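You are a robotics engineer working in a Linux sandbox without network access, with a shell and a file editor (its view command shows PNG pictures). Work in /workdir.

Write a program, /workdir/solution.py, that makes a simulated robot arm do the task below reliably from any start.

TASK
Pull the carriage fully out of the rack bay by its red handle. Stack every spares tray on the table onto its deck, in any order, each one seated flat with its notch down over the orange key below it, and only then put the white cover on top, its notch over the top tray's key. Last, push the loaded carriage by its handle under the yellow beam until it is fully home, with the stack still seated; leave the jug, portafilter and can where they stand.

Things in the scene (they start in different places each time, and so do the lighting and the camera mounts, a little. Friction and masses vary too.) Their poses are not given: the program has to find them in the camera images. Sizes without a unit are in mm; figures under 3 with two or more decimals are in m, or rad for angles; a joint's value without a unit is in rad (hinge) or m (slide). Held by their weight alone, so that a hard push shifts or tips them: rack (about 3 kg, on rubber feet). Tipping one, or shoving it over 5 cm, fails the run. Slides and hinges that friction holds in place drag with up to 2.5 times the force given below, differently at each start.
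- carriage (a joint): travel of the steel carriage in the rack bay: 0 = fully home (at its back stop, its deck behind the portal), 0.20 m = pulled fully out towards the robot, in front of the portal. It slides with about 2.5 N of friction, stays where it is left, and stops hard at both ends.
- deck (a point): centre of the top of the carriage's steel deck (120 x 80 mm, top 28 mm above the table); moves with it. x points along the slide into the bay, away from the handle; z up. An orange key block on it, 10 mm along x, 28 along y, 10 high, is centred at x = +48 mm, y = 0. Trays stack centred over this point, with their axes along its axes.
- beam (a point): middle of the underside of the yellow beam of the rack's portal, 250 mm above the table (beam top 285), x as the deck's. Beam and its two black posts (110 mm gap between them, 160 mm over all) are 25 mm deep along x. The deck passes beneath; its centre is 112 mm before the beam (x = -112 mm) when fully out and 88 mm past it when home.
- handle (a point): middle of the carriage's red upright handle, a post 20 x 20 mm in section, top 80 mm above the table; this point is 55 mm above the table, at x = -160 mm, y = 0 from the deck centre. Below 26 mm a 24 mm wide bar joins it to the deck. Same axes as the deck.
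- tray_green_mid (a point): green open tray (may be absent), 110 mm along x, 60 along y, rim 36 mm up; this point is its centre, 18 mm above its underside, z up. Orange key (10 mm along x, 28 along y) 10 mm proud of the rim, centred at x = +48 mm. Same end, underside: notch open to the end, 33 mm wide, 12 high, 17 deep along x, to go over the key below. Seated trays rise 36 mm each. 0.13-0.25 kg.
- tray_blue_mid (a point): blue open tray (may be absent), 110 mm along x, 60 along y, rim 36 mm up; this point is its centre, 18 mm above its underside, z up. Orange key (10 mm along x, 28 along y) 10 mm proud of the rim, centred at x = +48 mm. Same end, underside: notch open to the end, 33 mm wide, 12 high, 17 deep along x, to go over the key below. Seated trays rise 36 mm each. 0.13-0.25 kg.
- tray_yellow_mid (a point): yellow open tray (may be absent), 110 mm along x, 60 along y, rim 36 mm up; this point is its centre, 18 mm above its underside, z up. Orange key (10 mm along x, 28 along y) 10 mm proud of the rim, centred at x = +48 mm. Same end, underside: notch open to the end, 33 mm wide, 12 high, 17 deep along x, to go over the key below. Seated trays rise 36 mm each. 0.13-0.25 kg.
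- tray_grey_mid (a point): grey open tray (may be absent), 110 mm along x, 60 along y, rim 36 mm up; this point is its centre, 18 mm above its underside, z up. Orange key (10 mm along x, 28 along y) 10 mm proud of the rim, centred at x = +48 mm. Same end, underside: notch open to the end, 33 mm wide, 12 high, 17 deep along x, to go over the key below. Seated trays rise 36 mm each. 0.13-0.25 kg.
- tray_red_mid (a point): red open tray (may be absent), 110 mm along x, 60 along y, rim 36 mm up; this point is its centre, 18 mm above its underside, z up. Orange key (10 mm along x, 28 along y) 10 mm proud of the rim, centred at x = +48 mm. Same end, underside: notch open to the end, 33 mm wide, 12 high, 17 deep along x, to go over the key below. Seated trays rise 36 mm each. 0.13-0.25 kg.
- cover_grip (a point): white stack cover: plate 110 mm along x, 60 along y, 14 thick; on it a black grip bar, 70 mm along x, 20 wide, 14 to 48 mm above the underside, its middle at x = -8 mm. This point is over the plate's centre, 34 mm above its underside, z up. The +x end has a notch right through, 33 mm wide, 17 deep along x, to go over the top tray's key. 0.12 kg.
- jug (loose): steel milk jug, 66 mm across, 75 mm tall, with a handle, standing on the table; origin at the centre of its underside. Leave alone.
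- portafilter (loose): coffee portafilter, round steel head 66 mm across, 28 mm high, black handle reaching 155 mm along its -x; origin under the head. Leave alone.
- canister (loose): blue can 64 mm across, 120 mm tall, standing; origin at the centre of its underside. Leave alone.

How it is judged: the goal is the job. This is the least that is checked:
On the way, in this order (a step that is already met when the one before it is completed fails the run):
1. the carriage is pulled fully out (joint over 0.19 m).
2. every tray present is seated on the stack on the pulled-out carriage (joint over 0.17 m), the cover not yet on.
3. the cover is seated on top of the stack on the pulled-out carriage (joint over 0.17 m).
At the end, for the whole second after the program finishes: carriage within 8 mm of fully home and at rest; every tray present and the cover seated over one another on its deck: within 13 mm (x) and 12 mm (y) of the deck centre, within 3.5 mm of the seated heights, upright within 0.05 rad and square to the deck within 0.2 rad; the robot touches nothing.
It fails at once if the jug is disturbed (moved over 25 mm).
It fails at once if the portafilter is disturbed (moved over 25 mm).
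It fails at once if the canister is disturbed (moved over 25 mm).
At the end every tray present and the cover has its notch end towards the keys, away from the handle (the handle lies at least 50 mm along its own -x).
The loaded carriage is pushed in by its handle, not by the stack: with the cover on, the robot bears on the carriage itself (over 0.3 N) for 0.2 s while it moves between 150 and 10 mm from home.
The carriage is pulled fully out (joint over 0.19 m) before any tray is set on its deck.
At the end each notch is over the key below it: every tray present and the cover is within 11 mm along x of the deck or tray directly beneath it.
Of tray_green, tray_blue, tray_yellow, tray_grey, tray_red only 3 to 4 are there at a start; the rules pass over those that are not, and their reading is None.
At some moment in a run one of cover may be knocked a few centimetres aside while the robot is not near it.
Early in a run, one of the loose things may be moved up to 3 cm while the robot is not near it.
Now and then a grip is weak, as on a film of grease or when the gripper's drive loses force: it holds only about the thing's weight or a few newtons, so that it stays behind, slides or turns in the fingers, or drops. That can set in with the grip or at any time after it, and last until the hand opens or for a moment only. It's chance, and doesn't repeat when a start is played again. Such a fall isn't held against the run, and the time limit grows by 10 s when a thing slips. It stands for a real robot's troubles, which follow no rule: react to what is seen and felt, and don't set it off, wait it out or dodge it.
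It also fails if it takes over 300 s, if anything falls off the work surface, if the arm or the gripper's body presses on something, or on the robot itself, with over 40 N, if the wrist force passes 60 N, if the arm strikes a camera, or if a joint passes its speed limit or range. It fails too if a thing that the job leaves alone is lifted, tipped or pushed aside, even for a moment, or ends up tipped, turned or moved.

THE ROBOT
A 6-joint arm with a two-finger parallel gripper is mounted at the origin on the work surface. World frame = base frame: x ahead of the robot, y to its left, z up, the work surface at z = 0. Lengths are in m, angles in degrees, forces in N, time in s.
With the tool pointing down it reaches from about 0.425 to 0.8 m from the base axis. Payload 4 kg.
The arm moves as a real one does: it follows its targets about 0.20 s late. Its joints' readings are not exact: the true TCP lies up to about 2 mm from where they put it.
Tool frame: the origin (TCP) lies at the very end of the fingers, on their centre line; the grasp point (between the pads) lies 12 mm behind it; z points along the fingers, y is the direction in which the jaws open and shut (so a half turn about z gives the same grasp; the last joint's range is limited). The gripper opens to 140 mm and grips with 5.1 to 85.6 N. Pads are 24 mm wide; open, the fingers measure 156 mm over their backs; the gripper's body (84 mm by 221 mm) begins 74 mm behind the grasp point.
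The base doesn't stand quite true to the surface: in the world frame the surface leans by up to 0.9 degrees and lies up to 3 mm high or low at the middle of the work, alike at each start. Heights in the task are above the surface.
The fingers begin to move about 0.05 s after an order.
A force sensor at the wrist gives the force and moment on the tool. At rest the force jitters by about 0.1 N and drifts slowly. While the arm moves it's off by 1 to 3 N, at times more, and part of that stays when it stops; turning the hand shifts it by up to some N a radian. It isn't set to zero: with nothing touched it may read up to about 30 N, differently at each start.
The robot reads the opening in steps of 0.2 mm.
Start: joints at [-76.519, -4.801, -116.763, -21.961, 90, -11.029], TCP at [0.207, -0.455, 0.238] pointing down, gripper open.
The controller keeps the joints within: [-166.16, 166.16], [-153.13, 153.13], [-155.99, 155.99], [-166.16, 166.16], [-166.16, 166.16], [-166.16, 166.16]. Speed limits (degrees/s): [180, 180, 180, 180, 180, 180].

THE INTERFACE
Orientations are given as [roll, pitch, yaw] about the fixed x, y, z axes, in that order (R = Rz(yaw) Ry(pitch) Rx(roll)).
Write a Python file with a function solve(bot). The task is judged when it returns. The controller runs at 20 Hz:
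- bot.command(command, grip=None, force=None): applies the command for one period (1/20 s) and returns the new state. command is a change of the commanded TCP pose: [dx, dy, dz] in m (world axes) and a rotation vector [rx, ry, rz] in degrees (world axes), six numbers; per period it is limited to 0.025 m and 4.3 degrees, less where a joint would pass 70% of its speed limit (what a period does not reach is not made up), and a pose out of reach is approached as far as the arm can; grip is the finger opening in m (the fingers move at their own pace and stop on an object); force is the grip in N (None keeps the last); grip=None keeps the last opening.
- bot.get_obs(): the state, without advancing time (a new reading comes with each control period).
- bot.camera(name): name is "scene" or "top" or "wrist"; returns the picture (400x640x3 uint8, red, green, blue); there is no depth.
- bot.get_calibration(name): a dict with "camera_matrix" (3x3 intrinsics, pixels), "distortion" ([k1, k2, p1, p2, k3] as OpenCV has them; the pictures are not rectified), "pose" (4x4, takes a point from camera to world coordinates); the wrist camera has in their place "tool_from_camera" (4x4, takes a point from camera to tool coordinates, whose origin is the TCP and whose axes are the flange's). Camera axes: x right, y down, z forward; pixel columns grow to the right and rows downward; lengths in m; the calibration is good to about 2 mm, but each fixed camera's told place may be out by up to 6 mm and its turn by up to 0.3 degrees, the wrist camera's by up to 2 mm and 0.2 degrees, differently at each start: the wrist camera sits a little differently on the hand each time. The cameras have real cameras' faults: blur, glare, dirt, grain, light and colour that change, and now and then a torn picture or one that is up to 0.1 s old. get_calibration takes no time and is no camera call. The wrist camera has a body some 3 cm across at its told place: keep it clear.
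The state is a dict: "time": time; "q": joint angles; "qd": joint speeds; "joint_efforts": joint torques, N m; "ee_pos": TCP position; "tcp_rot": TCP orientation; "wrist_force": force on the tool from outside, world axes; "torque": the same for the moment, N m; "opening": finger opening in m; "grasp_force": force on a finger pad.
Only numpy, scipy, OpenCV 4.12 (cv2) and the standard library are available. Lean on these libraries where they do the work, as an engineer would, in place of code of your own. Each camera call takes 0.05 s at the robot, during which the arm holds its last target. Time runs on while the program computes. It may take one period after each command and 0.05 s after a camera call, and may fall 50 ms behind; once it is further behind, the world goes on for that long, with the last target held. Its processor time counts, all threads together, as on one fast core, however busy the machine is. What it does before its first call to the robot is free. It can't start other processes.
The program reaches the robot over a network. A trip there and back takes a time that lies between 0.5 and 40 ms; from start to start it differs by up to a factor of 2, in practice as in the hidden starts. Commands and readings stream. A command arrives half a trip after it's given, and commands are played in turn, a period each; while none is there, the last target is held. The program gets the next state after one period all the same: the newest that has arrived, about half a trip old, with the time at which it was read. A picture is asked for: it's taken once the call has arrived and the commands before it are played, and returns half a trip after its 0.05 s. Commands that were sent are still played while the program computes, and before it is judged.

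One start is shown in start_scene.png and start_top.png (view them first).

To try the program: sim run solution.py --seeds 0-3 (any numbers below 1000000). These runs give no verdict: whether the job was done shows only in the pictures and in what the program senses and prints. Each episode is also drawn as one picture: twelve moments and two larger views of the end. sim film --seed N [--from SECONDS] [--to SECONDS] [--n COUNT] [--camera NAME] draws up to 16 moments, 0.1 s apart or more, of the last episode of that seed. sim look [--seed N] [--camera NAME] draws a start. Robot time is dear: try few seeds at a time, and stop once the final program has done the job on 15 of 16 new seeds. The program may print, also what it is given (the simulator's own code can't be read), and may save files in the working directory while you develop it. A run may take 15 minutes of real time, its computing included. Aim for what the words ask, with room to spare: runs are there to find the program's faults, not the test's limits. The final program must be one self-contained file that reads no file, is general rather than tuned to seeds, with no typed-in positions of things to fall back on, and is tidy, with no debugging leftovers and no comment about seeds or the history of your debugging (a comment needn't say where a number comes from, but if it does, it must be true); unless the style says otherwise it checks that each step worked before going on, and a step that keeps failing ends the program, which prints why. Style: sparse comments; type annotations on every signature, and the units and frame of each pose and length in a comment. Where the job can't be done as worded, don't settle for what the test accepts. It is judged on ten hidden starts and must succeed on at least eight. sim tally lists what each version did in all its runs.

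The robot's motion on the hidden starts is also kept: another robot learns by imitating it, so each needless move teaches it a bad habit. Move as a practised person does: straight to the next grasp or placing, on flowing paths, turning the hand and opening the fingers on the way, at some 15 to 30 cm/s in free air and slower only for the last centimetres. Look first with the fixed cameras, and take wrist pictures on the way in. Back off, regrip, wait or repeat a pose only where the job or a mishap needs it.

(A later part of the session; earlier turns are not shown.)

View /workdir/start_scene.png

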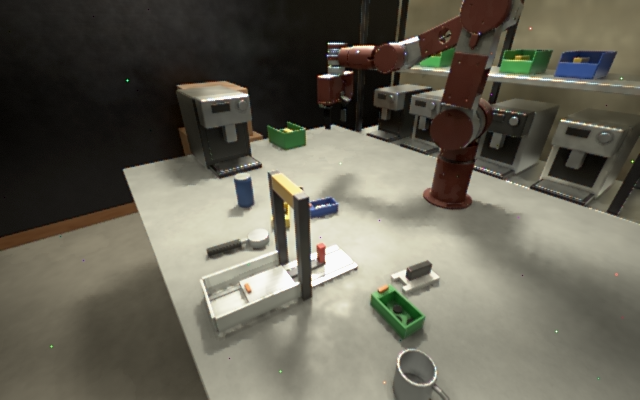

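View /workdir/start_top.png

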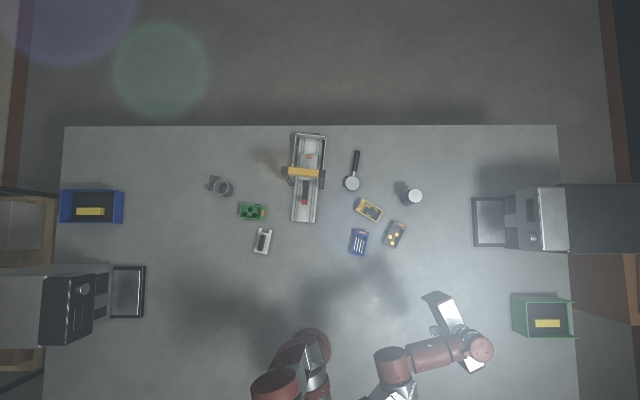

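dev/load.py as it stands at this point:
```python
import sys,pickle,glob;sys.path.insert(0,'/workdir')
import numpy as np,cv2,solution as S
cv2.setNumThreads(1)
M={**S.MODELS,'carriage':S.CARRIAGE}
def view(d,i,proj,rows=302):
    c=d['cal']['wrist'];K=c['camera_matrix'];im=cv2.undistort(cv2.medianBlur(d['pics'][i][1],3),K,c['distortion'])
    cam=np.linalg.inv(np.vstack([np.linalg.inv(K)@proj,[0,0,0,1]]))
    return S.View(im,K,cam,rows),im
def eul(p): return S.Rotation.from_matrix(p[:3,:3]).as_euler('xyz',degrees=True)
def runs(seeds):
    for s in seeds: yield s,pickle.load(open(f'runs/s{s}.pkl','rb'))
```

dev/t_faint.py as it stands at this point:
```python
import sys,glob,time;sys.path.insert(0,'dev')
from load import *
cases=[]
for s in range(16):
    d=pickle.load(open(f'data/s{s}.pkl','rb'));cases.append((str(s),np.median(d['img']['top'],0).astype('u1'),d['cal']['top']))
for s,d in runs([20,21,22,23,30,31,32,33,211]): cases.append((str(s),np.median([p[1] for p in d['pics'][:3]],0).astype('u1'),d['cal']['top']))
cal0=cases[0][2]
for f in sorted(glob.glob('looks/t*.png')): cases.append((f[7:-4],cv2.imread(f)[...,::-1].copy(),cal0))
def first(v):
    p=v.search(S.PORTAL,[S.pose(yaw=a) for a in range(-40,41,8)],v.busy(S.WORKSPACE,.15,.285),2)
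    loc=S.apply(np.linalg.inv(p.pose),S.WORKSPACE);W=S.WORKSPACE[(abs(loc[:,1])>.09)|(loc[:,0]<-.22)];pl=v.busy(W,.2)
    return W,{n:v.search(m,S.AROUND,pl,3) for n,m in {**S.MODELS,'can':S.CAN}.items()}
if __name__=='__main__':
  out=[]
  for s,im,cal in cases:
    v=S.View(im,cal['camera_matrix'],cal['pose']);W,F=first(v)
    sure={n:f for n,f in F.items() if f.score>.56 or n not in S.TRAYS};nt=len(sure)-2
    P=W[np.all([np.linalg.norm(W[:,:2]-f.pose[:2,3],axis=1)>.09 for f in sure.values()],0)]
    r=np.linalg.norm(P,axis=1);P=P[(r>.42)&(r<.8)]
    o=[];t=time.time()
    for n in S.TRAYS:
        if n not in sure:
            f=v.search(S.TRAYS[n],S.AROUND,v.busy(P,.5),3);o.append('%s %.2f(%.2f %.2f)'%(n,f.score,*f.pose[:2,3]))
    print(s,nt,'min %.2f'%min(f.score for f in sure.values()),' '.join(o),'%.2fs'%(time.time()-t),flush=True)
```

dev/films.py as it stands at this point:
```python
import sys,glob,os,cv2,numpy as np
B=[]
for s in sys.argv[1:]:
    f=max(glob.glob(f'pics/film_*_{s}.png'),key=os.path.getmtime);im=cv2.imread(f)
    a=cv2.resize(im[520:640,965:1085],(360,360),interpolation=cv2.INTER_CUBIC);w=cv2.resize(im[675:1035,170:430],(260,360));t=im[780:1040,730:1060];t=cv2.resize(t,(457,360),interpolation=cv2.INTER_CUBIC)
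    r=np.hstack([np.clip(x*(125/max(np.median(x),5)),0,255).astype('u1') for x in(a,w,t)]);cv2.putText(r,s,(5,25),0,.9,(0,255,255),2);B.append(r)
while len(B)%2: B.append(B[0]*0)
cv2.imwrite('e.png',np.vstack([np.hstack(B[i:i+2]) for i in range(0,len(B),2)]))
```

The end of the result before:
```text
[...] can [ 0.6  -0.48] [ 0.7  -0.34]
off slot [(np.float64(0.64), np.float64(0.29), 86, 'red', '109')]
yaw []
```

```bash
cd /workdir && mkdir -p looks2 && for s in $(seq 300 359); do p=$(sim look --seed $s --camera top | grep -o '/workdir/pics/[^ ]*png'); mv $p looks2/t$s.png; done; cat > dev/t_surv2.py <<'E'
import sys,glob,time;sys.path.insert(0,'dev')
from load import *
from t_faint import cases
M=np.mean([c[2]['pose'] for c in cases[:25]],0);u,_,v=np.linalg.svd(M[:3,:3]);M[:3,:3]=u@v;cal=dict(cases[0][2],pose=M)
class J(S.Job):
    def __init__(s): pass
    def fixed_view(s,camera='top',count=1): return S.View(s.im,cal['camera_matrix'],cal['pose'])
    def seconded(s,n,f): s.note+=' [%s %.2f]'%(n,f.score);return False
B=[];slots=np.array([(.6,.25),(.47,.22),(.49,.37)])
for f in sorted(glob.glob('looks2/t*.png')):
    s=f[8:-4];j=J();j.im=cv2.imread(f)[...,::-1].copy();j.note=''
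    try: j.survey()
    except S.Failed: print(s,'FAILED');j.loose={};j.can=np.eye(4)
    odd=[(n,p[:2,3].round(2),round(S.yaw_of(p))) for n,p in j.loose.items() if np.linalg.norm(slots-(p[0,3],abs(p[1,3])),axis=1).min()>.06 or abs(S.yaw_of(p))>118]
    if j.note or odd or j.doubtful or np.linalg.norm(j.can[:2,3]-(.655,-.43))>.09: print(s,len(j.loose)-1,j.doubtful,j.note,odd,j.can[:2,3].round(2))
    if len(j.loose)<5:
        v=j.fixed_view();im=cv2.resize(np.clip(j.im[170:285,190:440,::-1]*(125/np.median(j.im[170:285,190:440])),0,255).astype('u1'),None,fx=1.7,fy=1.7,interpolation=cv2.INTER_CUBIC)
        for p in[*j.loose.values(),j.can]: cv2.circle(im,tuple(((v.project(p[:3,3]+(0,0,.03))-(190,170))*1.7).astype(int)),27,(0,255,255),1)
        cv2.putText(im,s,(3,15),0,.5,(0,255,255),1);B.append(im)
print(len(B))
while len(B)%5: B.append(B[0]*0)
cv2.imwrite('m.png',np.vstack([np.hstack(B[i:i+5]) for i in range(0,len(B),5)]))
E
python3 dev/t_surv2.py
```

View /workdir/m.png

```text
300 3   [blue 0.36] [] [ 0.66 -0.46]
304 3   [blue 0.38] [] [ 0.66 -0.46]
332 3   [grey 0.54] [blue 0.37] [] [ 0.65 -0.44]
334 3   [yellow 0.35] [] [ 0.64 -0.45]
352 3   [blue 0.35] [] [ 0.66 -0.49]
354 3   [red 0.37] [] [ 0.68 -0.43]
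25
```

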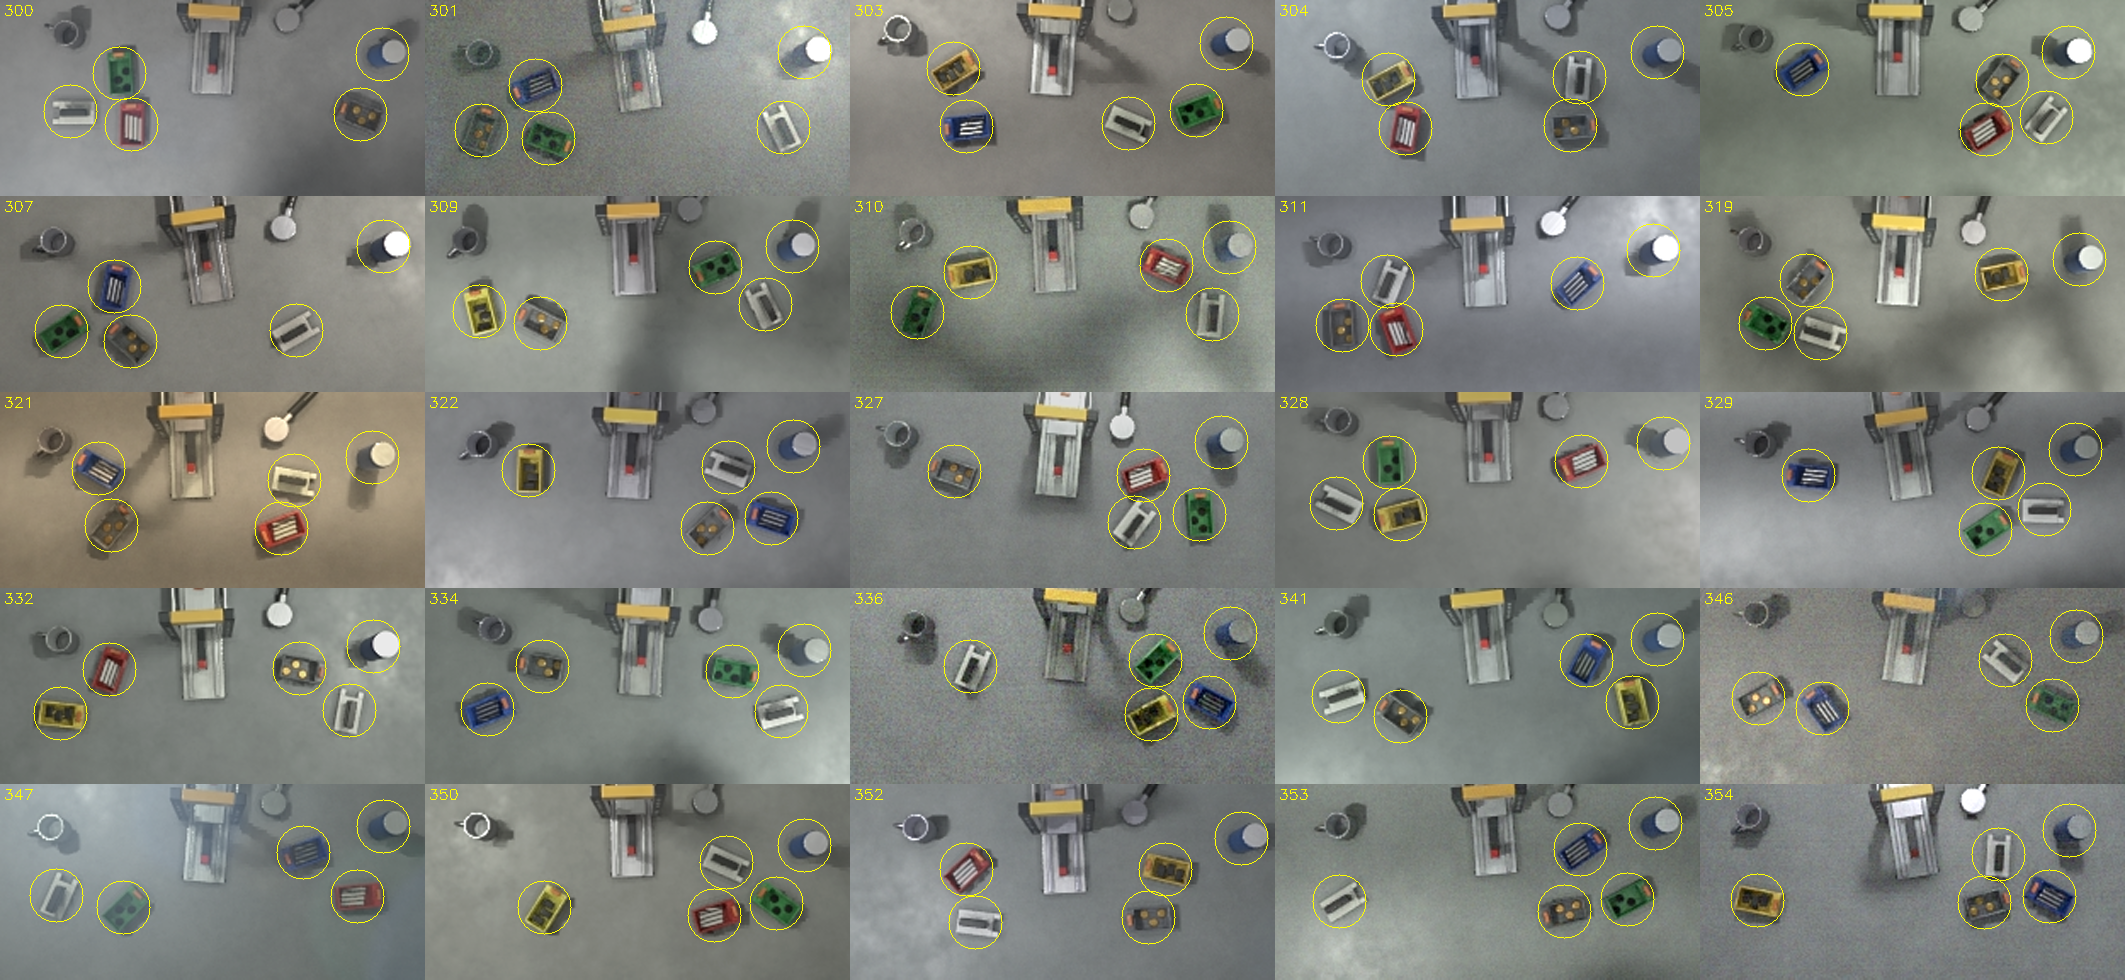

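```bash
cd /workdir && md5sum solution.py && wc -l solution.py && sim run solution.py --seeds 211 | grep -v "drawn\|printed" | sed 's/peaks (.*limit)//' && python3 dev/films.py 211
```

```bash
cd /workdir && sed -n 1,700p solution.py
```

```text
fc7b4e3c97d0fd2b0f4c1acfaa88b466  solution.py
1311 solution.py
seed 211: ran (49.04 s, 1.93 s of it while the program computed)
  : {'wrist_N': 21.15, 'joint_speed': 0.61}
    the cover does not look seated any more
    done: blue, grey, red, green, cover stacked and the carriage home
1 run
```

```text
"""Load the spares trays and their cover onto the rack's carriage and push it home."""
from __future__ import annotations

from collections import Counter
from dataclasses import dataclass
from functools import cached_property
from itertools import product
from typing import Any, Callable, Sequence

import cv2
import numpy as np
from numpy.linalg import inv
from scipy.ndimage import gaussian_filter
from scipy.spatial.transform import Rotation

Array = np.ndarray
Colour = tuple[float, float, float]  # red, green, blue as multiples of the table's
Patch = tuple[float, float, float, float, float, Colour]  # centre x, y, size x, y, height: mm, thing frame

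# Poses are 4x4 matrices and lengths are in m, in the world frame, unless a comment says otherwise.
# A tray's or the cover's frame is at the centre of its underside, x towards the notch.
# The carriage's frame is at the deck point, the portal's on the table below the beam point.

OPPONENT = np.array([[0.2, 0.2, 0.2], [0.7, -0.7, 0.0], [0.35, 0.35, -0.7]], np.float32)
CHANNELS = np.array([[1, 0], [0, 1], [0, 1]], np.float32)  # opponent colours -> brightness, hue
HAND_ROW, FINGER_ROW = 302, 222  # rows of the wrist picture at which the gripper's body and fingers begin


def pose(xyz: Sequence[float] = (0, 0, 0), yaw: float = 0, pitch: float = 0, roll: float = 0) -> Array:
    """Pose from a position in m and angles in degrees."""
    out = np.eye(4)
    out[:3, :3] = Rotation.from_euler("xyz", [roll, pitch, yaw], degrees=True).as_matrix()
    out[:3, 3] = xyz
    return out


def yaw_of(frame: Array, axis: int = 0) -> float:
    """Heading of the frame's x (or another) axis, degrees."""
    return float(np.degrees(np.arctan2(frame[1, axis], frame[0, axis])))


def pitch_of(frame: Array) -> float:
    return float(np.degrees(np.arctan2(-frame[2, 0], frame[2, 2])))


def tilt_of(frame: Array) -> float:
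    return float(np.degrees(np.arccos(np.clip(frame[2, 2], -1, 1))))


def wrap(angle: float) -> float:
    return (angle + 180) % 360 - 180


def gap(a: Array, b: Array) -> float:
    """Level distance between two poses, m."""
    return float(np.linalg.norm(a[:2, 3] - b[:2, 3]))


def twist(motion: Array) -> Array:
    """Pose from a shift (m) and a rotation vector (rad)."""
    out = np.eye(4)
    out[:3, :3], out[:3, 3] = cv2.Rodrigues(motion[3:])[0], motion[:3]
    return out


def apply(frame: Array, points: Array) -> Array:
    return points @ frame[:3, :3].T + frame[:3, 3]


def lattice(reach: Sequence[float], step: float) -> Array:
    """Grid of offsets within +-reach on each axis, m."""
    axes = [np.arange(-round(r / step), round(r / step) + 1) * step for r in reach]
    return np.stack(np.meshgrid(*axes), -1).reshape(-1, len(reach))


def outline(x0: float, x1: float, half_y: float, z: float) -> list[tuple[float, ...]]:
    """The four sides of a level rectangle as (x, y, x', y', z), mm, thing frame."""
    return [(x0, -half_y, x1, -half_y, z), (x0, half_y, x1, half_y, z),
            (x0, -half_y, x0, half_y, z), (x1, -half_y, x1, half_y, z)]


class Model:
    """How a thing looks from above: coloured patches (later ones on top) and sharp edges."""

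    def __init__(self, patches: Sequence[Patch], edges: Sequence[tuple[float, ...]], hue: float) -> None:
        self.weights = np.array([1 - hue, hue])  # of brightness and of hue in a match
        self.body: Colour = patches[0][5]
        boxes = np.array([p[:4] for p in patches])
        low = (boxes[:, :2] - boxes[:, 2:] / 2).min(0) - 10
        high = (boxes[:, :2] + boxes[:, 2:] / 2).max(0) + 10
        x, y = np.mgrid[low[0] + 0.5:high[0], low[1] + 0.5:high[1]]
        z = np.full(x.shape, float(patches[0][4]))
        colour = np.zeros(x.shape + (3,))
        for cx, cy, lx, ly, top, rgb in patches:
            inside = (abs(x - cx) < lx / 2) & (abs(y - cy) < ly / 2)
            z[inside], colour[inside] = top, OPPONENT @ np.log(rgb)
        self.samples = {}
        for grain in (10, 4):  # mm between samples
            pick = np.ix_(*[np.arange((n - 1) % grain // 2, n, grain) for n in x.shape])
            points = np.stack([x, y, z], -1)[pick].reshape(-1, 3) / 1000
            trend = np.linalg.qr(np.c_[np.ones(len(points)), points[:, :2]])[0]
            look = gaussian_filter(colour, (grain * 0.55, grain * 0.55, 0))[pick].reshape(-1, 3)
            look -= trend @ (trend.T @ look)
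            looks = [(look * part).ravel() / (np.linalg.norm(look * part) + 1e-6) for part in CHANNELS.T]
            basis = np.column_stack([*looks, np.kron(trend, np.eye(3))])
            self.samples[grain] = points, basis.astype(np.float32)
        pieces = []
        for x0, y0, x1, y1, top in edges:
            ends = np.linspace((x0, y0, top), (x1, y1, top), max(1, round(np.hypot(x1 - x0, y1 - y0) / 14)) + 1)
            pieces += [a + np.linspace(0.12, 0.88, 7)[:, None] * (b - a) for a, b in zip(ends, ends[1:])]
        self.edges = np.array(pieces) / 1000  # piece, point, xyz: m, thing frame


ORANGE, BLACK, WHITE, STEEL = (1.6, 0.9, 0.55), (0.42, 0.42, 0.42), (1.45, 1.42, 1.38), (1.15, 1.15, 1.15)
STRESSED = (2.1, 2.08, 2.05)  # overdone, so that the cover's two ends decide its heading


def tray_model(body: Colour, floor: Colour, *contents: Patch) -> Model:
    patches = [(0, 0, 110, 60, 36, body), (-8, 0, 86, 52, 18, floor), *contents, (48, 0, 10, 28, 46, ORANGE)]
    edges = outline(-55, 55, 30, 36)[:3] + outline(-51, 35, 26, 36) + 3 * outline(43.7, 53.3, 13.7, 46)
    return Model(patches, edges, 0.7)


def discs(size: float, top: float, colour: Colour) -> list[Patch]:
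    """The three round parts in a tray; size and top in mm."""
    return [(x, y, size, size, top, colour) for x, y in ((15, -9), (-8, 9), (-31, -9))]


TRAYS = {
    "green": tray_model((0.45, 0.95, 0.52), (0.35, 0.68, 0.4), *discs(17, 12, (0.3, 0.33, 0.3))),
    "blue": tray_model((0.45, 0.58, 1.1), (0.33, 0.4, 0.72), (-8, 0, 60, 40, 12, (0.75, 0.75, 0.8))),
    "yellow": tray_model((1.4, 1.22, 0.55), (0.85, 0.72, 0.33), (-8, 0, 66, 30, 15, (0.45, 0.43, 0.38))),
    "red": tray_model((1.2, 0.45, 0.45), (0.8, 0.3, 0.3), (-8, 0, 60, 40, 12, (1.25, 1.15, 1.15))),
    "grey": tray_model((0.85, 0.85, 0.85), (0.55, 0.55, 0.55), *discs(16, 10, (1.4, 1.08, 0.6))),
}
COVER_PATCHES = [(0, 0, 110, 60, 14, WHITE), (42, 0, 26, 60, 14, STRESSED), (-50, 0, 10, 60, 14, STRESSED),
                 (46.5, 0, 17, 33, 14, (0.7, 0.7, 0.7)), (-8, 0, 70, 20, 44, (0.55, 0.55, 0.55))]
PRONGS = [(55, -30, 55, -16.5), (55, 16.5, 55, 30)]  # the edges beside the notch: mm, cover frame
COVER = Model(COVER_PATCHES, outline(-55, 55, 30, 14)[:3] + outline(38, 55, 16.5, 14)[:3] + outline(-43, 27, 10, 48)
              + [(*tip, 14) for tip in PRONGS], 0)
COVER_FRONT = Model(COVER_PATCHES, 2 * outline(-5, 55, 30, 14)[:2] + 2 * outline(13, 27, 10, 48)[:2]
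                    + 3 * [(27, -10, 27, 10, 48)] + 2 * [(27, -8, 27, 8, 14)] + [(*tip, 7) for tip in PRONGS]
                    + outline(38, 55, 16.5, 7)[:2] + [(38, -16, 38, 16, 0), (38, -30, 38, 30, 14)], 0)
COVER_BAR = Model([(-8, 0, 70, 20, 44, BLACK)], (), 0)  # on the stack, the plate blends in with the rack's steel
MODELS = {**TRAYS, "cover": COVER}
BETWEEN_FINGERS = {**TRAYS, "cover": COVER_FRONT}  # the fingers hide the rest of the cover
PORTAL = Model([(0, 0, 25, 160, 285, BLACK), (0, 0, 25, 110, 285, (1.7, 1.35, 0.55))], (), 0.6)
CARRIAGE = Model(
    [(-160, 0, 20, 20, 52, (1.4, 0.45, 0.45)), (-105, 0, 90, 44, -2, STEEL), (-105, 0, 90, 24, -2, BLACK)],
    2 * outline(-170, -150, 10, 52) + outline(-130, -62, 12, -2)[:2] + outline(-60, 0, 40, 0)[:3], 0.75)
DECK = Model([(15, 0, 90, 70, 0, (1.0, 1.0, 1.0)), (48, 0, 10, 28, 10, ORANGE)],
             outline(-20, 60, 40, 0)[:2] + 3 * outline(43, 53, 13.7, 10), 0.9)
CAN = Model([(0, 0, 58, 58, 120, STEEL), (-50, 0, 42, 56, 120, (0.4, 0.55, 1.0))], (), 0.8)  # lid, and side as seen


def overturned(name: str) -> list[tuple[Model, Array]]:
    """Looks of a thing on its back and on either side, each with the thing's pose in that model's frame."""
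    body = MODELS[name].body
    notch = tuple(0.6 * c for c in body)
    hue, top = {"cover": (0, 48), "grey": (0.3, 41)}.get(name, (0.95, 41))
    back = Model([(0, 0, 110, 60, top, body), (46.5, 0, 17, 33, top, notch)],
                 outline(-55, 55, 30, top)[:3] + 2 * outline(38, 55, 16.5, top)[:3], hue)
    out = [(back, pose((0, 0, top / 1000), roll=180))]
    for s in (1, -1):
        if name == "cover":  # it rests on the edges of the plate and of the bar
            patches = [(0, -6 * s, 110, 42, 40, STEEL), (0, -21 * s, 110, 12, 55, WHITE),
                       (-8, -37 * s, 70, 20, 22, BLACK)]
            edges = [(-55, -15 * s, 55, -15 * s, 59), (-55, -27 * s, 55, -27 * s, 52), (-43, -46 * s, 27, -46 * s, 18),
                     *2 * [(x, -15 * s, x, -27 * s, 55) for x in (-55, 55)]]
            out.append((Model(patches, edges, hue), pose((0, 0, 0.033), roll=120 * s)))
        else:  # the key is overdone, as it alone tells the side
            patches = [(0, 0, 110, 36, 60, body), (48, -23 * s, 10, 10, 44, (3, 0.9, 0.3))]
            edges = outline(-55, 55, 18, 60) + 2 * [(x, -19 * s, x, -28 * s, 44) for x in (43, 53)]
            out.append((Model(patches, edges, hue), pose((0, 0.018 * s, 0.03), roll=90 * s)))
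    return out


OVERTURNED = {name: overturned(name) for name in MODELS}


def doubt(model: Model) -> float:
    """What to take off the score of an overturned look: any oblong fits its plain face, a shadow too."""
    return 0.0 if model in MODELS.values() else 0.15 + 0.15 * model.weights[0]


@dataclass
class Fit:
    pose: Array  # of the thing, in the frame its view was placed in
    score: float


class View:
    """An undistorted picture in log opponent colours, and the pose of the camera that took it."""

    def __init__(self, picture: Array, matrix: Array, camera: Array, rows: int = 400) -> None:
        self.picture = picture = picture[:rows]
        brightness = np.median(picture[::8, ::8])
        self.dark, floor = brightness < 12, 0.12 * brightness + 2
        self.colours = cv2.transform(cv2.LUT(picture, np.log(np.arange(256) + floor).astype(np.float32)), OPPONENT)
        self.projection = matrix @ inv(camera)[:3]
        self.focal, self.eye = matrix[0, 0], camera[:3, 3]
        self.blurred: dict[int, tuple[Array, Array]] = {}

    def ignore(self, corners: Array) -> None:
        """Give the table's colour to what a convex body (corners in m) hides."""
        table = np.median(self.colours[::16, ::16], (0, 1))
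        cv2.fillConvexPoly(self.colours, cv2.convexHull(self.project(corners).round().astype(np.int32)), table.tolist())

    @cached_property
    def sharp(self) -> Array:
        return cv2.GaussianBlur(cv2.transform(self.picture.astype(np.float32), OPPONENT), (0, 0), 0.8)

    def project(self, points: Array) -> Array:
        rays = apply(self.projection, points)
        return rays[..., :2] / rays[..., 2:]

    def smoothed(self, grain: int, place: Array) -> tuple[Array, Array]:
        """The picture blurred to suit samples `grain` mm apart at `place` (m), and its projection."""
        sigma = 0.00045 * grain * self.focal / np.linalg.norm(place - self.eye)
        if grain not in self.blurred:
            image, projection = self.colours, self.projection
            while sigma > 1.6:
                image, projection = cv2.pyrDown(image), np.diag([0.5, 0.5, 1]) @ projection
                sigma = np.sqrt(sigma ** 2 - 1) / 2
            self.blurred[grain] = cv2.GaussianBlur(image, (0, 0), sigma), projection
        return self.blurred[grain]

    def scores(self, model: Model, grain: int, frames: Array, shifts: Array) -> Array:
        """Correlation of the model with the picture for each pose moved by each shift (m)."""
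        points, basis = model.samples[grain]
        image, projection = self.smoothed(grain, frames[0, :3, 3] + shifts.mean(0))
        moved = (shifts @ projection[:, :3].T).astype(np.float32).T[:, :, None]
        groups = np.tile(CHANNELS, (len(points), 1))
        out = []
        for frame in frames:
            rays = apply(projection @ frame, points).astype(np.float32).T[:, None] + moved
            seen = cv2.remap(image, rays[0] / rays[2], rays[1] / rays[2], cv2.INTER_LINEAR,
                             borderMode=cv2.BORDER_REPLICATE).reshape(len(shifts), -1)
            parts = seen @ basis
            energy = seen ** 2 @ groups - parts[:, 2:] ** 2 @ groups[:9]
            out.append(parts[:, :2] / np.sqrt(energy + 2e-4 * len(points)) @ model.weights)
        return np.array(out)

    def best(self, model: Model, grain: int, frames: Sequence[Array], shifts: Array) -> Fit:
        table = self.scores(model, grain, np.array(frames), shifts)
        i, j = np.unravel_index(table.argmax(), table.shape)
        return Fit(pose(shifts[j]) @ frames[i], float(table[i, j]))

    def polish(self, model: Model, guess: Array) -> Fit:
        """Best match within about 8 mm and 10 degrees of the guess."""
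        fit = self.best(model, 4, [guess @ pose(yaw=a) for a in (-8, -4, 0, 4, 8)], lattice((0.006, 0.006, 0), 0.003))
        return self.best(model, 4, [fit.pose @ pose(yaw=a) for a in (-2.6, -1.3, 0, 1.3, 2.6)],
                         lattice((0.002, 0.002, 0), 0.001))

    def search(self, model: Model, frames: Sequence[Array], shifts: Array, tries: int = 1) -> Fit:
        """Coarse search over the poses and shifts (m), then a polish of the best few distinct hits."""
        table = self.scores(model, 10, np.array(frames), shifts)
        fits = []
        for _ in range(tries):
            i, j = np.unravel_index(table.argmax(), table.shape)
            guess = pose(shifts[j]) @ frames[i]
            fits.append(self.polish(model, guess))
            alike = np.array([f[:3, 0] @ frames[i][:3, 0] > 0 for f in frames])
            table[np.ix_(alike, np.linalg.norm(shifts - shifts[j], axis=1) < 0.04)] = -1
        return max(fits, key=lambda f: f.score)

    def settle(self, model: Model, rough: Array, tilts: Sequence[tuple[float, float]]) -> Fit:
        """Best fit from the starts (pitch, roll: degrees) around a match; the score adds up edges and colours."""
        rim, fits = pose((0, 0, 0.03)), []
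        for tilt in tilts:
            start = self.best(model, 4, [rough @ rim @ pose((0, 0, 0), 0, *tilt) @ inv(rim)],
                              lattice((0.009, 0.009, 0), 0.003))
            fit = self.refine(model, start.pose, (3, 3, 7, 5, 5, 3))
            fits.append(Fit(fit.pose, fit.score + self.best(model, 4, [fit.pose], np.zeros((1, 3))).score))
        return max(fits, key=lambda f: f.score)

    def in_sight(self, places: Array) -> Array:
        """The places (m) that lie well inside a wrist picture and off the fingers, or else the best few."""
        out = (abs(self.project(places + (0, 0, 0.04)) - (320, 130)) / (260, 100)).max(1)
        return places[out <= max(np.quantile(out, 0.05), 1)]

    def busy(self, places: Array, share: float, height: float = 0.03) -> Array:
< truncated lines 283-419 >
...econds, ramp))

    def brake(self) -> None:
        self.plan = self.plan[:3] * np.array([0.75, 0.5, 0.25])[:len(self.plan), None]

    def halt(self) -> None:
        """Take back the target's lead, so that the arm stops pushing."""
        self.plan = np.r_[self.obs["ee_pos"] - self.target[:3], 0, 0][None]

    def hurry(self) -> None:
        """Send two periods' steps at once, to bridge the time for which a camera call holds the target."""
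        if len(self.plan) > 1:
            self.plan = np.vstack([self.plan[:2].sum(0), self.plan[2:]])
            self.step()

    def step(self) -> None:
        wanted = self.plan[0] if len(self.plan) else np.zeros(5)
        x, y = self.target[:2]
        last_joint = np.degrees((x * wanted[1] - y * wanted[0]) / (x * x + y * y)) - wanted[3]
        excess = max(1, np.linalg.norm(wanted[:3]) / 0.024, np.linalg.norm(wanted[3:]) / 4.25, abs(last_joint) / 6)
        change = wanted / excess  # the controller would drop the rest, so it is carried over
        turn = hand_frame(self.target + change)[:3, :3] @ hand_frame(self.target)[:3, :3].T
        self.obs = self.bot.command(np.r_[change[:3], Rotation.from_matrix(turn).as_rotvec(degrees=True)],
                                    grip=self.opening, force=self.squeeze)
        self.target, self.plan = self.target + change, self.plan[1:]
        if excess > 1:
            self.add((wanted - change)[None])
        if self.obs["opening"] < self.load_width - 0.006:
            self.load_width = 0.0
            raise Dropped

    def run(self, periods: int) -> None:
        for _ in range(periods):
            self.step()

    def arrive(self, within: float = 0.002) -> None:
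        """Finish the plan in free air and let the lagging arm come within a distance (m) of its end."""
        for _ in range(3):
            while len(self.plan):
                self.step()
            for _ in range(14):
                if np.linalg.norm(self.obs["ee_pos"] - self.target[:3]) < within:
                    return
                self.step()
            goal, self.target = self.target, hand_state(self.frame)
            self.aim(goal, 0.1)
        raise Failed("the arm does not reach its target")

    def close(self, width: float, force: float) -> bool:
        """Close the fingers with a force (N); true if they bear on something of the width (m)."""
        self.opening, self.squeeze = 0.0, force
        still = 0  # periods
        for _ in range(24):
            before = self.obs["opening"]
            self.step()
            if self.obs["opening"] < width - 0.006:
                return False
            still = (still + 1) * (before - self.obs["opening"] < 0.0005)
            if still > 4 * self.weak:
                return self.obs["opening"] < 1.25 * width
        return False

    def release(self, opening: float, meanwhile: Callable[[], None] = lambda: None) -> None:
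        """Start opening the fingers to a width (m) and return once they have let go."""
        self.load_width, self.opening = 0.0, opening
        clear = min(self.obs["opening"] + 0.012, opening - 0.003)
        self.step()
        meanwhile()
        for _ in range(20):
            self.step()
            if self.obs["opening"] > clear:
                return
        raise Failed("the fingers do not open")

    def touch_down(self, floor: float, firm: float = 6.0) -> float:
        """Sink until something is felt, expected at the TCP height floor (m); returns how far above that it was.

        Well above the floor it takes the force `firm` (N) to count.
        """
        forces = [self.force[2]]
        while self.target[2] > floor - 0.008:
            pace = np.clip(0.012 + 5 * (self.target[2] - floor - 0.001), 0.012, 0.04) * PERIOD
            planned = -self.plan[0, 2] if len(self.plan) else 0
            self.add(-UP[None] * max(pace - planned, 0))
            self.step()
            forces.append(self.force[2])
            if forces[-1] - np.median(forces[:9]) > (3.5 if self.obs["ee_pos"][2] < floor + 0.005 else firm):
                break
        self.halt()
        return self.obs["ee_pos"][2] - floor


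@dataclass
class Block:
    """An obstacle standing on the table."""
    frame: Array
    half: tuple[float, float]  # m along its x and y
    top: float  # m, world z

    def distance(self, points: Array) -> Array:
        outside = np.maximum(abs((points[..., :2] - self.frame[:2, 3]) @ self.frame[:2, :2]) - self.half, 0)
        return np.sqrt((outside ** 2).sum(-1) + np.maximum(points[..., 2] - self.top, 0) ** 2)


def ring(half_x: float, half_y: float, z: float, x: float = 0) -> Array:
    """Points around a level rectangle, m."""
    corners = np.array([(1, 1), (-1, 1), (-1, -1), (1, -1), (1, 1)]) * (half_x, half_y) + (x, 0)
    flat = np.vstack([np.linspace(a, b, int(np.linalg.norm(b - a) / 0.02) + 1, endpoint=False)
                      for a, b in zip(corners, corners[1:])])
    return np.c_[flat, np.full(len(flat), z)]


def hand_shape(opening: float, padding: float) -> Array:
    """Points on the fingers, the camera, the wrist and the gripper's body grown by a padding: m, hand frame."""
    body = [ring(0.042 + padding, 0.111 + padding, z) for z in (0.086 - padding / 2, 0.18)]
    fingers = [ring(0.012, opening / 2 + 0.008, 0), ring(0.02, opening / 2 + 0.016, 0.05)]
    return np.vstack([*body, *fingers, ring(0.015, 0.015, 0.166, 0.069), ring(0.045, 0.045, 0.26)])


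def clearance(points: Array, blocks: Sequence[Block]) -> float:
    return min(float(block.distance(points).min()) for block in blocks)


def stretch(states: Array) -> float:
    """The greatest share of the upper arm's and forearm's length that upright hand states need."""
    out = np.sqrt(states[:, 0] ** 2 + states[:, 1] ** 2 - 0.096 ** 2)
    return float(np.hypot(out - 0.227, states[:, 2] - 0.041).max() / 0.628)


def route(start: Array, goal: Array, hover: float, sink: float, shape: Array, blocks: Sequence[Block],
          back: Array) -> tuple[Array, int] | None:
    """Steps of the quickest clear arch between hand states, and the period in which it is over the goal.

    It is over the goal at the height hover (m) and sinks at `sink` m/s. It may bow out along the unit vector back.
    """
    flat = (goal - start) * (1, 1, 0, 1, 1)
    speed = SPEED if max(np.hypot(*start[:2]), np.hypot(*goal[:2])) < 0.75 else 0.15  # gently near full stretch
    seconds = max(np.linalg.norm(flat[:2]) / speed, np.linalg.norm(flat[3:]) / TURN_RATE)
    across = stroke(flat, seconds)
    phase = np.r_[0, np.cumsum(stroke(np.ones(1), seconds))]
    bow = np.outer(np.diff(4 * phase * (1 - phase)), np.r_[back[:2], 0, 0, 0])
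    lowest = max(start[2], hover + 0.012)
    options = product((0, 0.025, 0.05, 0.08, 0.12, 0.17), (2, 4, 6, 9, 13, 18, 25), (0, 0.02, 0.04, 0.06, 0.09))
    for extra, delay, depth in sorted(options, key=lambda o: 9 * o[0] + PERIOD * o[1] + 5 * o[2]):
        rise, fall = lowest + extra - start[2], lowest + extra - goal[2]
        up, down = stroke(UP * rise, rise / 0.22, 0.3), stroke(-UP * fall, fall / sink)
        early = int(np.searchsorted(-np.cumsum(down[:, 2]), lowest + extra - hover))
        over = max(delay + len(across), early + (len(up) - 4) * (rise > 0))
        steps = overlay((0, up), (delay, across + depth * bow), (over - early, down))
        states = (start + np.cumsum(steps, 0))[:over]
        turns = Rotation.from_euler("yz", states[:, [4, 3]] * (-1, 1), degrees=True).as_matrix()
        points = shape @ turns.transpose(0, 2, 1) + states[:, None, :3]
        from_ends = [np.linalg.norm((states - end) * (1, 1, 0, 0.001, 0.001), axis=1) for end in (start, goal)]
        margin = np.minimum(0.012, 0.5 * np.minimum(*from_ends) - 0.001)
        if stretch(states) < 0.985 and all((block.distance(points).min(1) >= margin).all() for block in blocks):
            return steps, over
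    return None


@dataclass(frozen=True)
class Grip:
    """How a kind of thing is held, m."""
    width: float
    opening: float
    height: float  # of the TCP over the thing's underside


GRIPS = {name: Grip(0.020, 0.052, 0.022) if name == "cover" else Grip(0.060, 0.088, 0.012) for name in MODELS}
BOX = np.array(list(product((-0.055, 0.055), (-0.03, 0.03), (0, 0.05))))  # around a tray or the cover: m, its frame
HANDLE_WIDTH, HANDLE_OPENING = 0.020, 0.056  # m
HANDLE = np.array([-0.160, 0, 0.035])  # where the pads take it: m, carriage frame
TRAY_RISE, KEY_HEIGHT = 0.036, 0.010  # m
TRAVEL, DECK_HOME, DECK_HEIGHT = 0.200, 0.088, 0.028  # m; the deck's home is along x of the portal
OUT, HOME = -1, 1
SEATED = 0.0065  # m; a load that lands higher than this over its seat stands on the key
TRIES = 5
SURE = 0.56  # a match in the top camera that clutter does not reach
CLEAR, LIKELY = 1.5, 1.1  # scores of View.settle
AROUND = [pose(yaw=a) for a in range(-180, 180, 15)]
GRID = lattice((0.88, 0.6, 0), 0.008)
WORKSPACE = GRID[(GRID[:, 0] > 0.3) & (np.linalg.norm(GRID, axis=1) < 0.85)]  # places on the table, m


def label(name: str) -> str:
    return "the cover" if name == "cover" else f"the {name} tray"


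def level(frame: Array, z: float) -> Array:
    """The frame set upright at the height z (m)."""
    return pose((*frame[:2, 3], z), yaw_of(frame))


def is_on(thing: Array, seat: Array, along: float, across: float, turn: float) -> bool:
    """Whether a thing lies flat on a seat, within distances (m) along and across it and a turn (degrees)."""
    error = inv(seat) @ thing
    return bool((abs(error[:3, 3]) < (along, across, 0.007)).all() and abs(yaw_of(error)) < turn
                and tilt_of(error) < 3.6)


class Job:
    def __init__(self, bot: Any) -> None:
        self.bot, self.arm = bot, Arm(bot)
        self.fixed = {name: dict(bot.get_calibration(name)) for name in ("top", "scene")}
        wrist = bot.get_calibration("wrist")
        self.matrix = np.array(wrist["camera_matrix"])
        self.mount = pose(roll=180) @ wrist["tool_from_camera"]  # the wrist camera in the hand frame
        self.mount_slack = 1.5  # how far that may still be out sideways, mm
        self.rectify = cv2.initUndistortRectifyMap(self.matrix, np.array(wrist["distortion"]), None, self.matrix,
                                                   (640, 400), cv2.CV_16SC2)
        self.portal, self.deck, self.can = np.eye(4), np.eye(4), np.eye(4)
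        self.loose: dict[str, Array] = {}  # things still to be stacked
        self.spots: dict[str, Array] = {}  # where they lay on the table
        self.stack: dict[str, Array] = {}  # seated things, lowest first, in the carriage frame
        self.doubtful = ""  # a fourth tray that the fixed cameras are not sure of
        self.astray: set[str] = set()  # things that have fallen or been knocked to an unknown pose
        self.shaken = False  # the stack needs a look before the next thing goes on
        self.track: list[Array] = []  # where the grasp point has been while it moved the handle, m
        self.unloaded = np.zeros(3)  # wrist force before the handle was gripped, N

    # Looking

    def fixed_view(self, camera: str = "top", count: int = 1) -> View:
        picture = np.median([self.bot.camera(camera) for _ in range(count)], 0).astype(np.uint8)
        return View(picture, self.fixed[camera]["camera_matrix"], self.fixed[camera]["pose"])

    def wrist_view(self, in_hand: bool = False, rows: int = HAND_ROW) -> View:
        """A wrist picture placed in the world frame, or in the hand frame."""
        self.arm.hurry()
        self.arm.obs = self.bot.get_obs()
        before, asked = self.arm.frame, self.arm.obs["time"]
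        picture = cv2.medianBlur(self.bot.camera("wrist"), 3)
        self.arm.obs = self.bot.get_obs()
        share = 1 - PERIOD / max(self.arm.obs["time"] - asked, PERIOD)  # it was taken a period before it came
        moved = inv(before) @ self.arm.frame
        hand = before @ twist(share * np.r_[moved[:3, 3], Rotation.from_matrix(moved[:3, :3]).as_rotvec()])
        hand = np.eye(4) if in_hand else hand
        view = View(cv2.remap(picture, *self.rectify, cv2.INTER_LINEAR), self.matrix, hand @ self.mount, rows)
        for side in (1, -1):
            view.ignore(apply(hand, (FINGER + (0, self.arm.obs["opening"] / 2, 0)) * (1, side, 1)))
        return view

    def survey(self) -> None:
        """Find the rack, the trays, the cover and the can with the fixed cameras."""
        for _ in range(TRIES):
            view = self.fixed_view(count=3)
            portal = view.search(PORTAL, [pose(yaw=a) for a in range(-40, 41, 8)], view.busy(WORKSPACE, 0.15, 0.285), 2)
            rails = lattice((0.108, 0.012, 0), 0.003) @ portal.pose[:3, :3].T
            carriage = view.best(CARRIAGE, 4, [portal.pose @ pose((DECK_HOME - TRAVEL / 2, 0, DECK_HEIGHT))], rails)
            carriage = view.best(CARRIAGE, 4, [carriage.pose], lattice((0.003, 0.003, 0), 0.001))
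            found = self.see_things(view, portal.pose)
            if min(portal.score, carriage.score) > 0.45 and {"cover", "can"} <= set(found) and len(found) >= 5:
                self.portal, self.deck, self.can = portal.pose, carriage.pose, found.pop("can")
                self.loose = found
                return
        raise Failed("the top camera does not show the rack, the cover, the can and three trays")

    def see_things(self, view: View, portal: Array) -> dict[str, Array]:
        """The poses of the trays, the cover and the can in a top view."""
        models = {**MODELS, "can": CAN}
        local = apply(inv(portal), WORKSPACE)
        table = WORKSPACE[(abs(local[:, 1]) > 0.09) | (local[:, 0] < -0.22)]
        places = view.busy(table, 0.2)
        fits = {name: view.search(model, AROUND, places, 3) for name, model in models.items()}
        found: dict[str, Array] = {}

        def is_wanted(name: str) -> bool:
            return name not in found and (name not in TRAYS or len(set(found) & set(TRAYS)) < 4)

        def is_free(fit: Fit) -> bool:
            return all(gap(fit.pose, other) > 0.08 for other in found.values())

        for name in sorted(fits, key=lambda n: (n == "can", -fits[n].score)):
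            if fits[name].score > SURE and is_wanted(name) and is_free(fits[name]):
                found[name] = fits[name].pose
                table = table[np.linalg.norm(table - found[name][:3, 3], axis=1) > 0.09]
        in_reach = table[np.linalg.norm(table, axis=1) < 0.77]
        fits = {name: view.search(models[name], AROUND, view.busy(table if name == "can" else in_reach, 0.6), 3)
                for name in filter(is_wanted, models)}  # glare can leave a thing with hardly any contrast
        self.doubtful = ""
        for name, fit in sorted(fits.items(), key=lambda item: -item[1].score):
            if fit.score > 0.35 and is_wanted(name) and is_free(fit):
                signs = 2 if name not in TRAYS or fit.score > SURE else (fit.score > 0.45) + self.seconded(name, fit)
```

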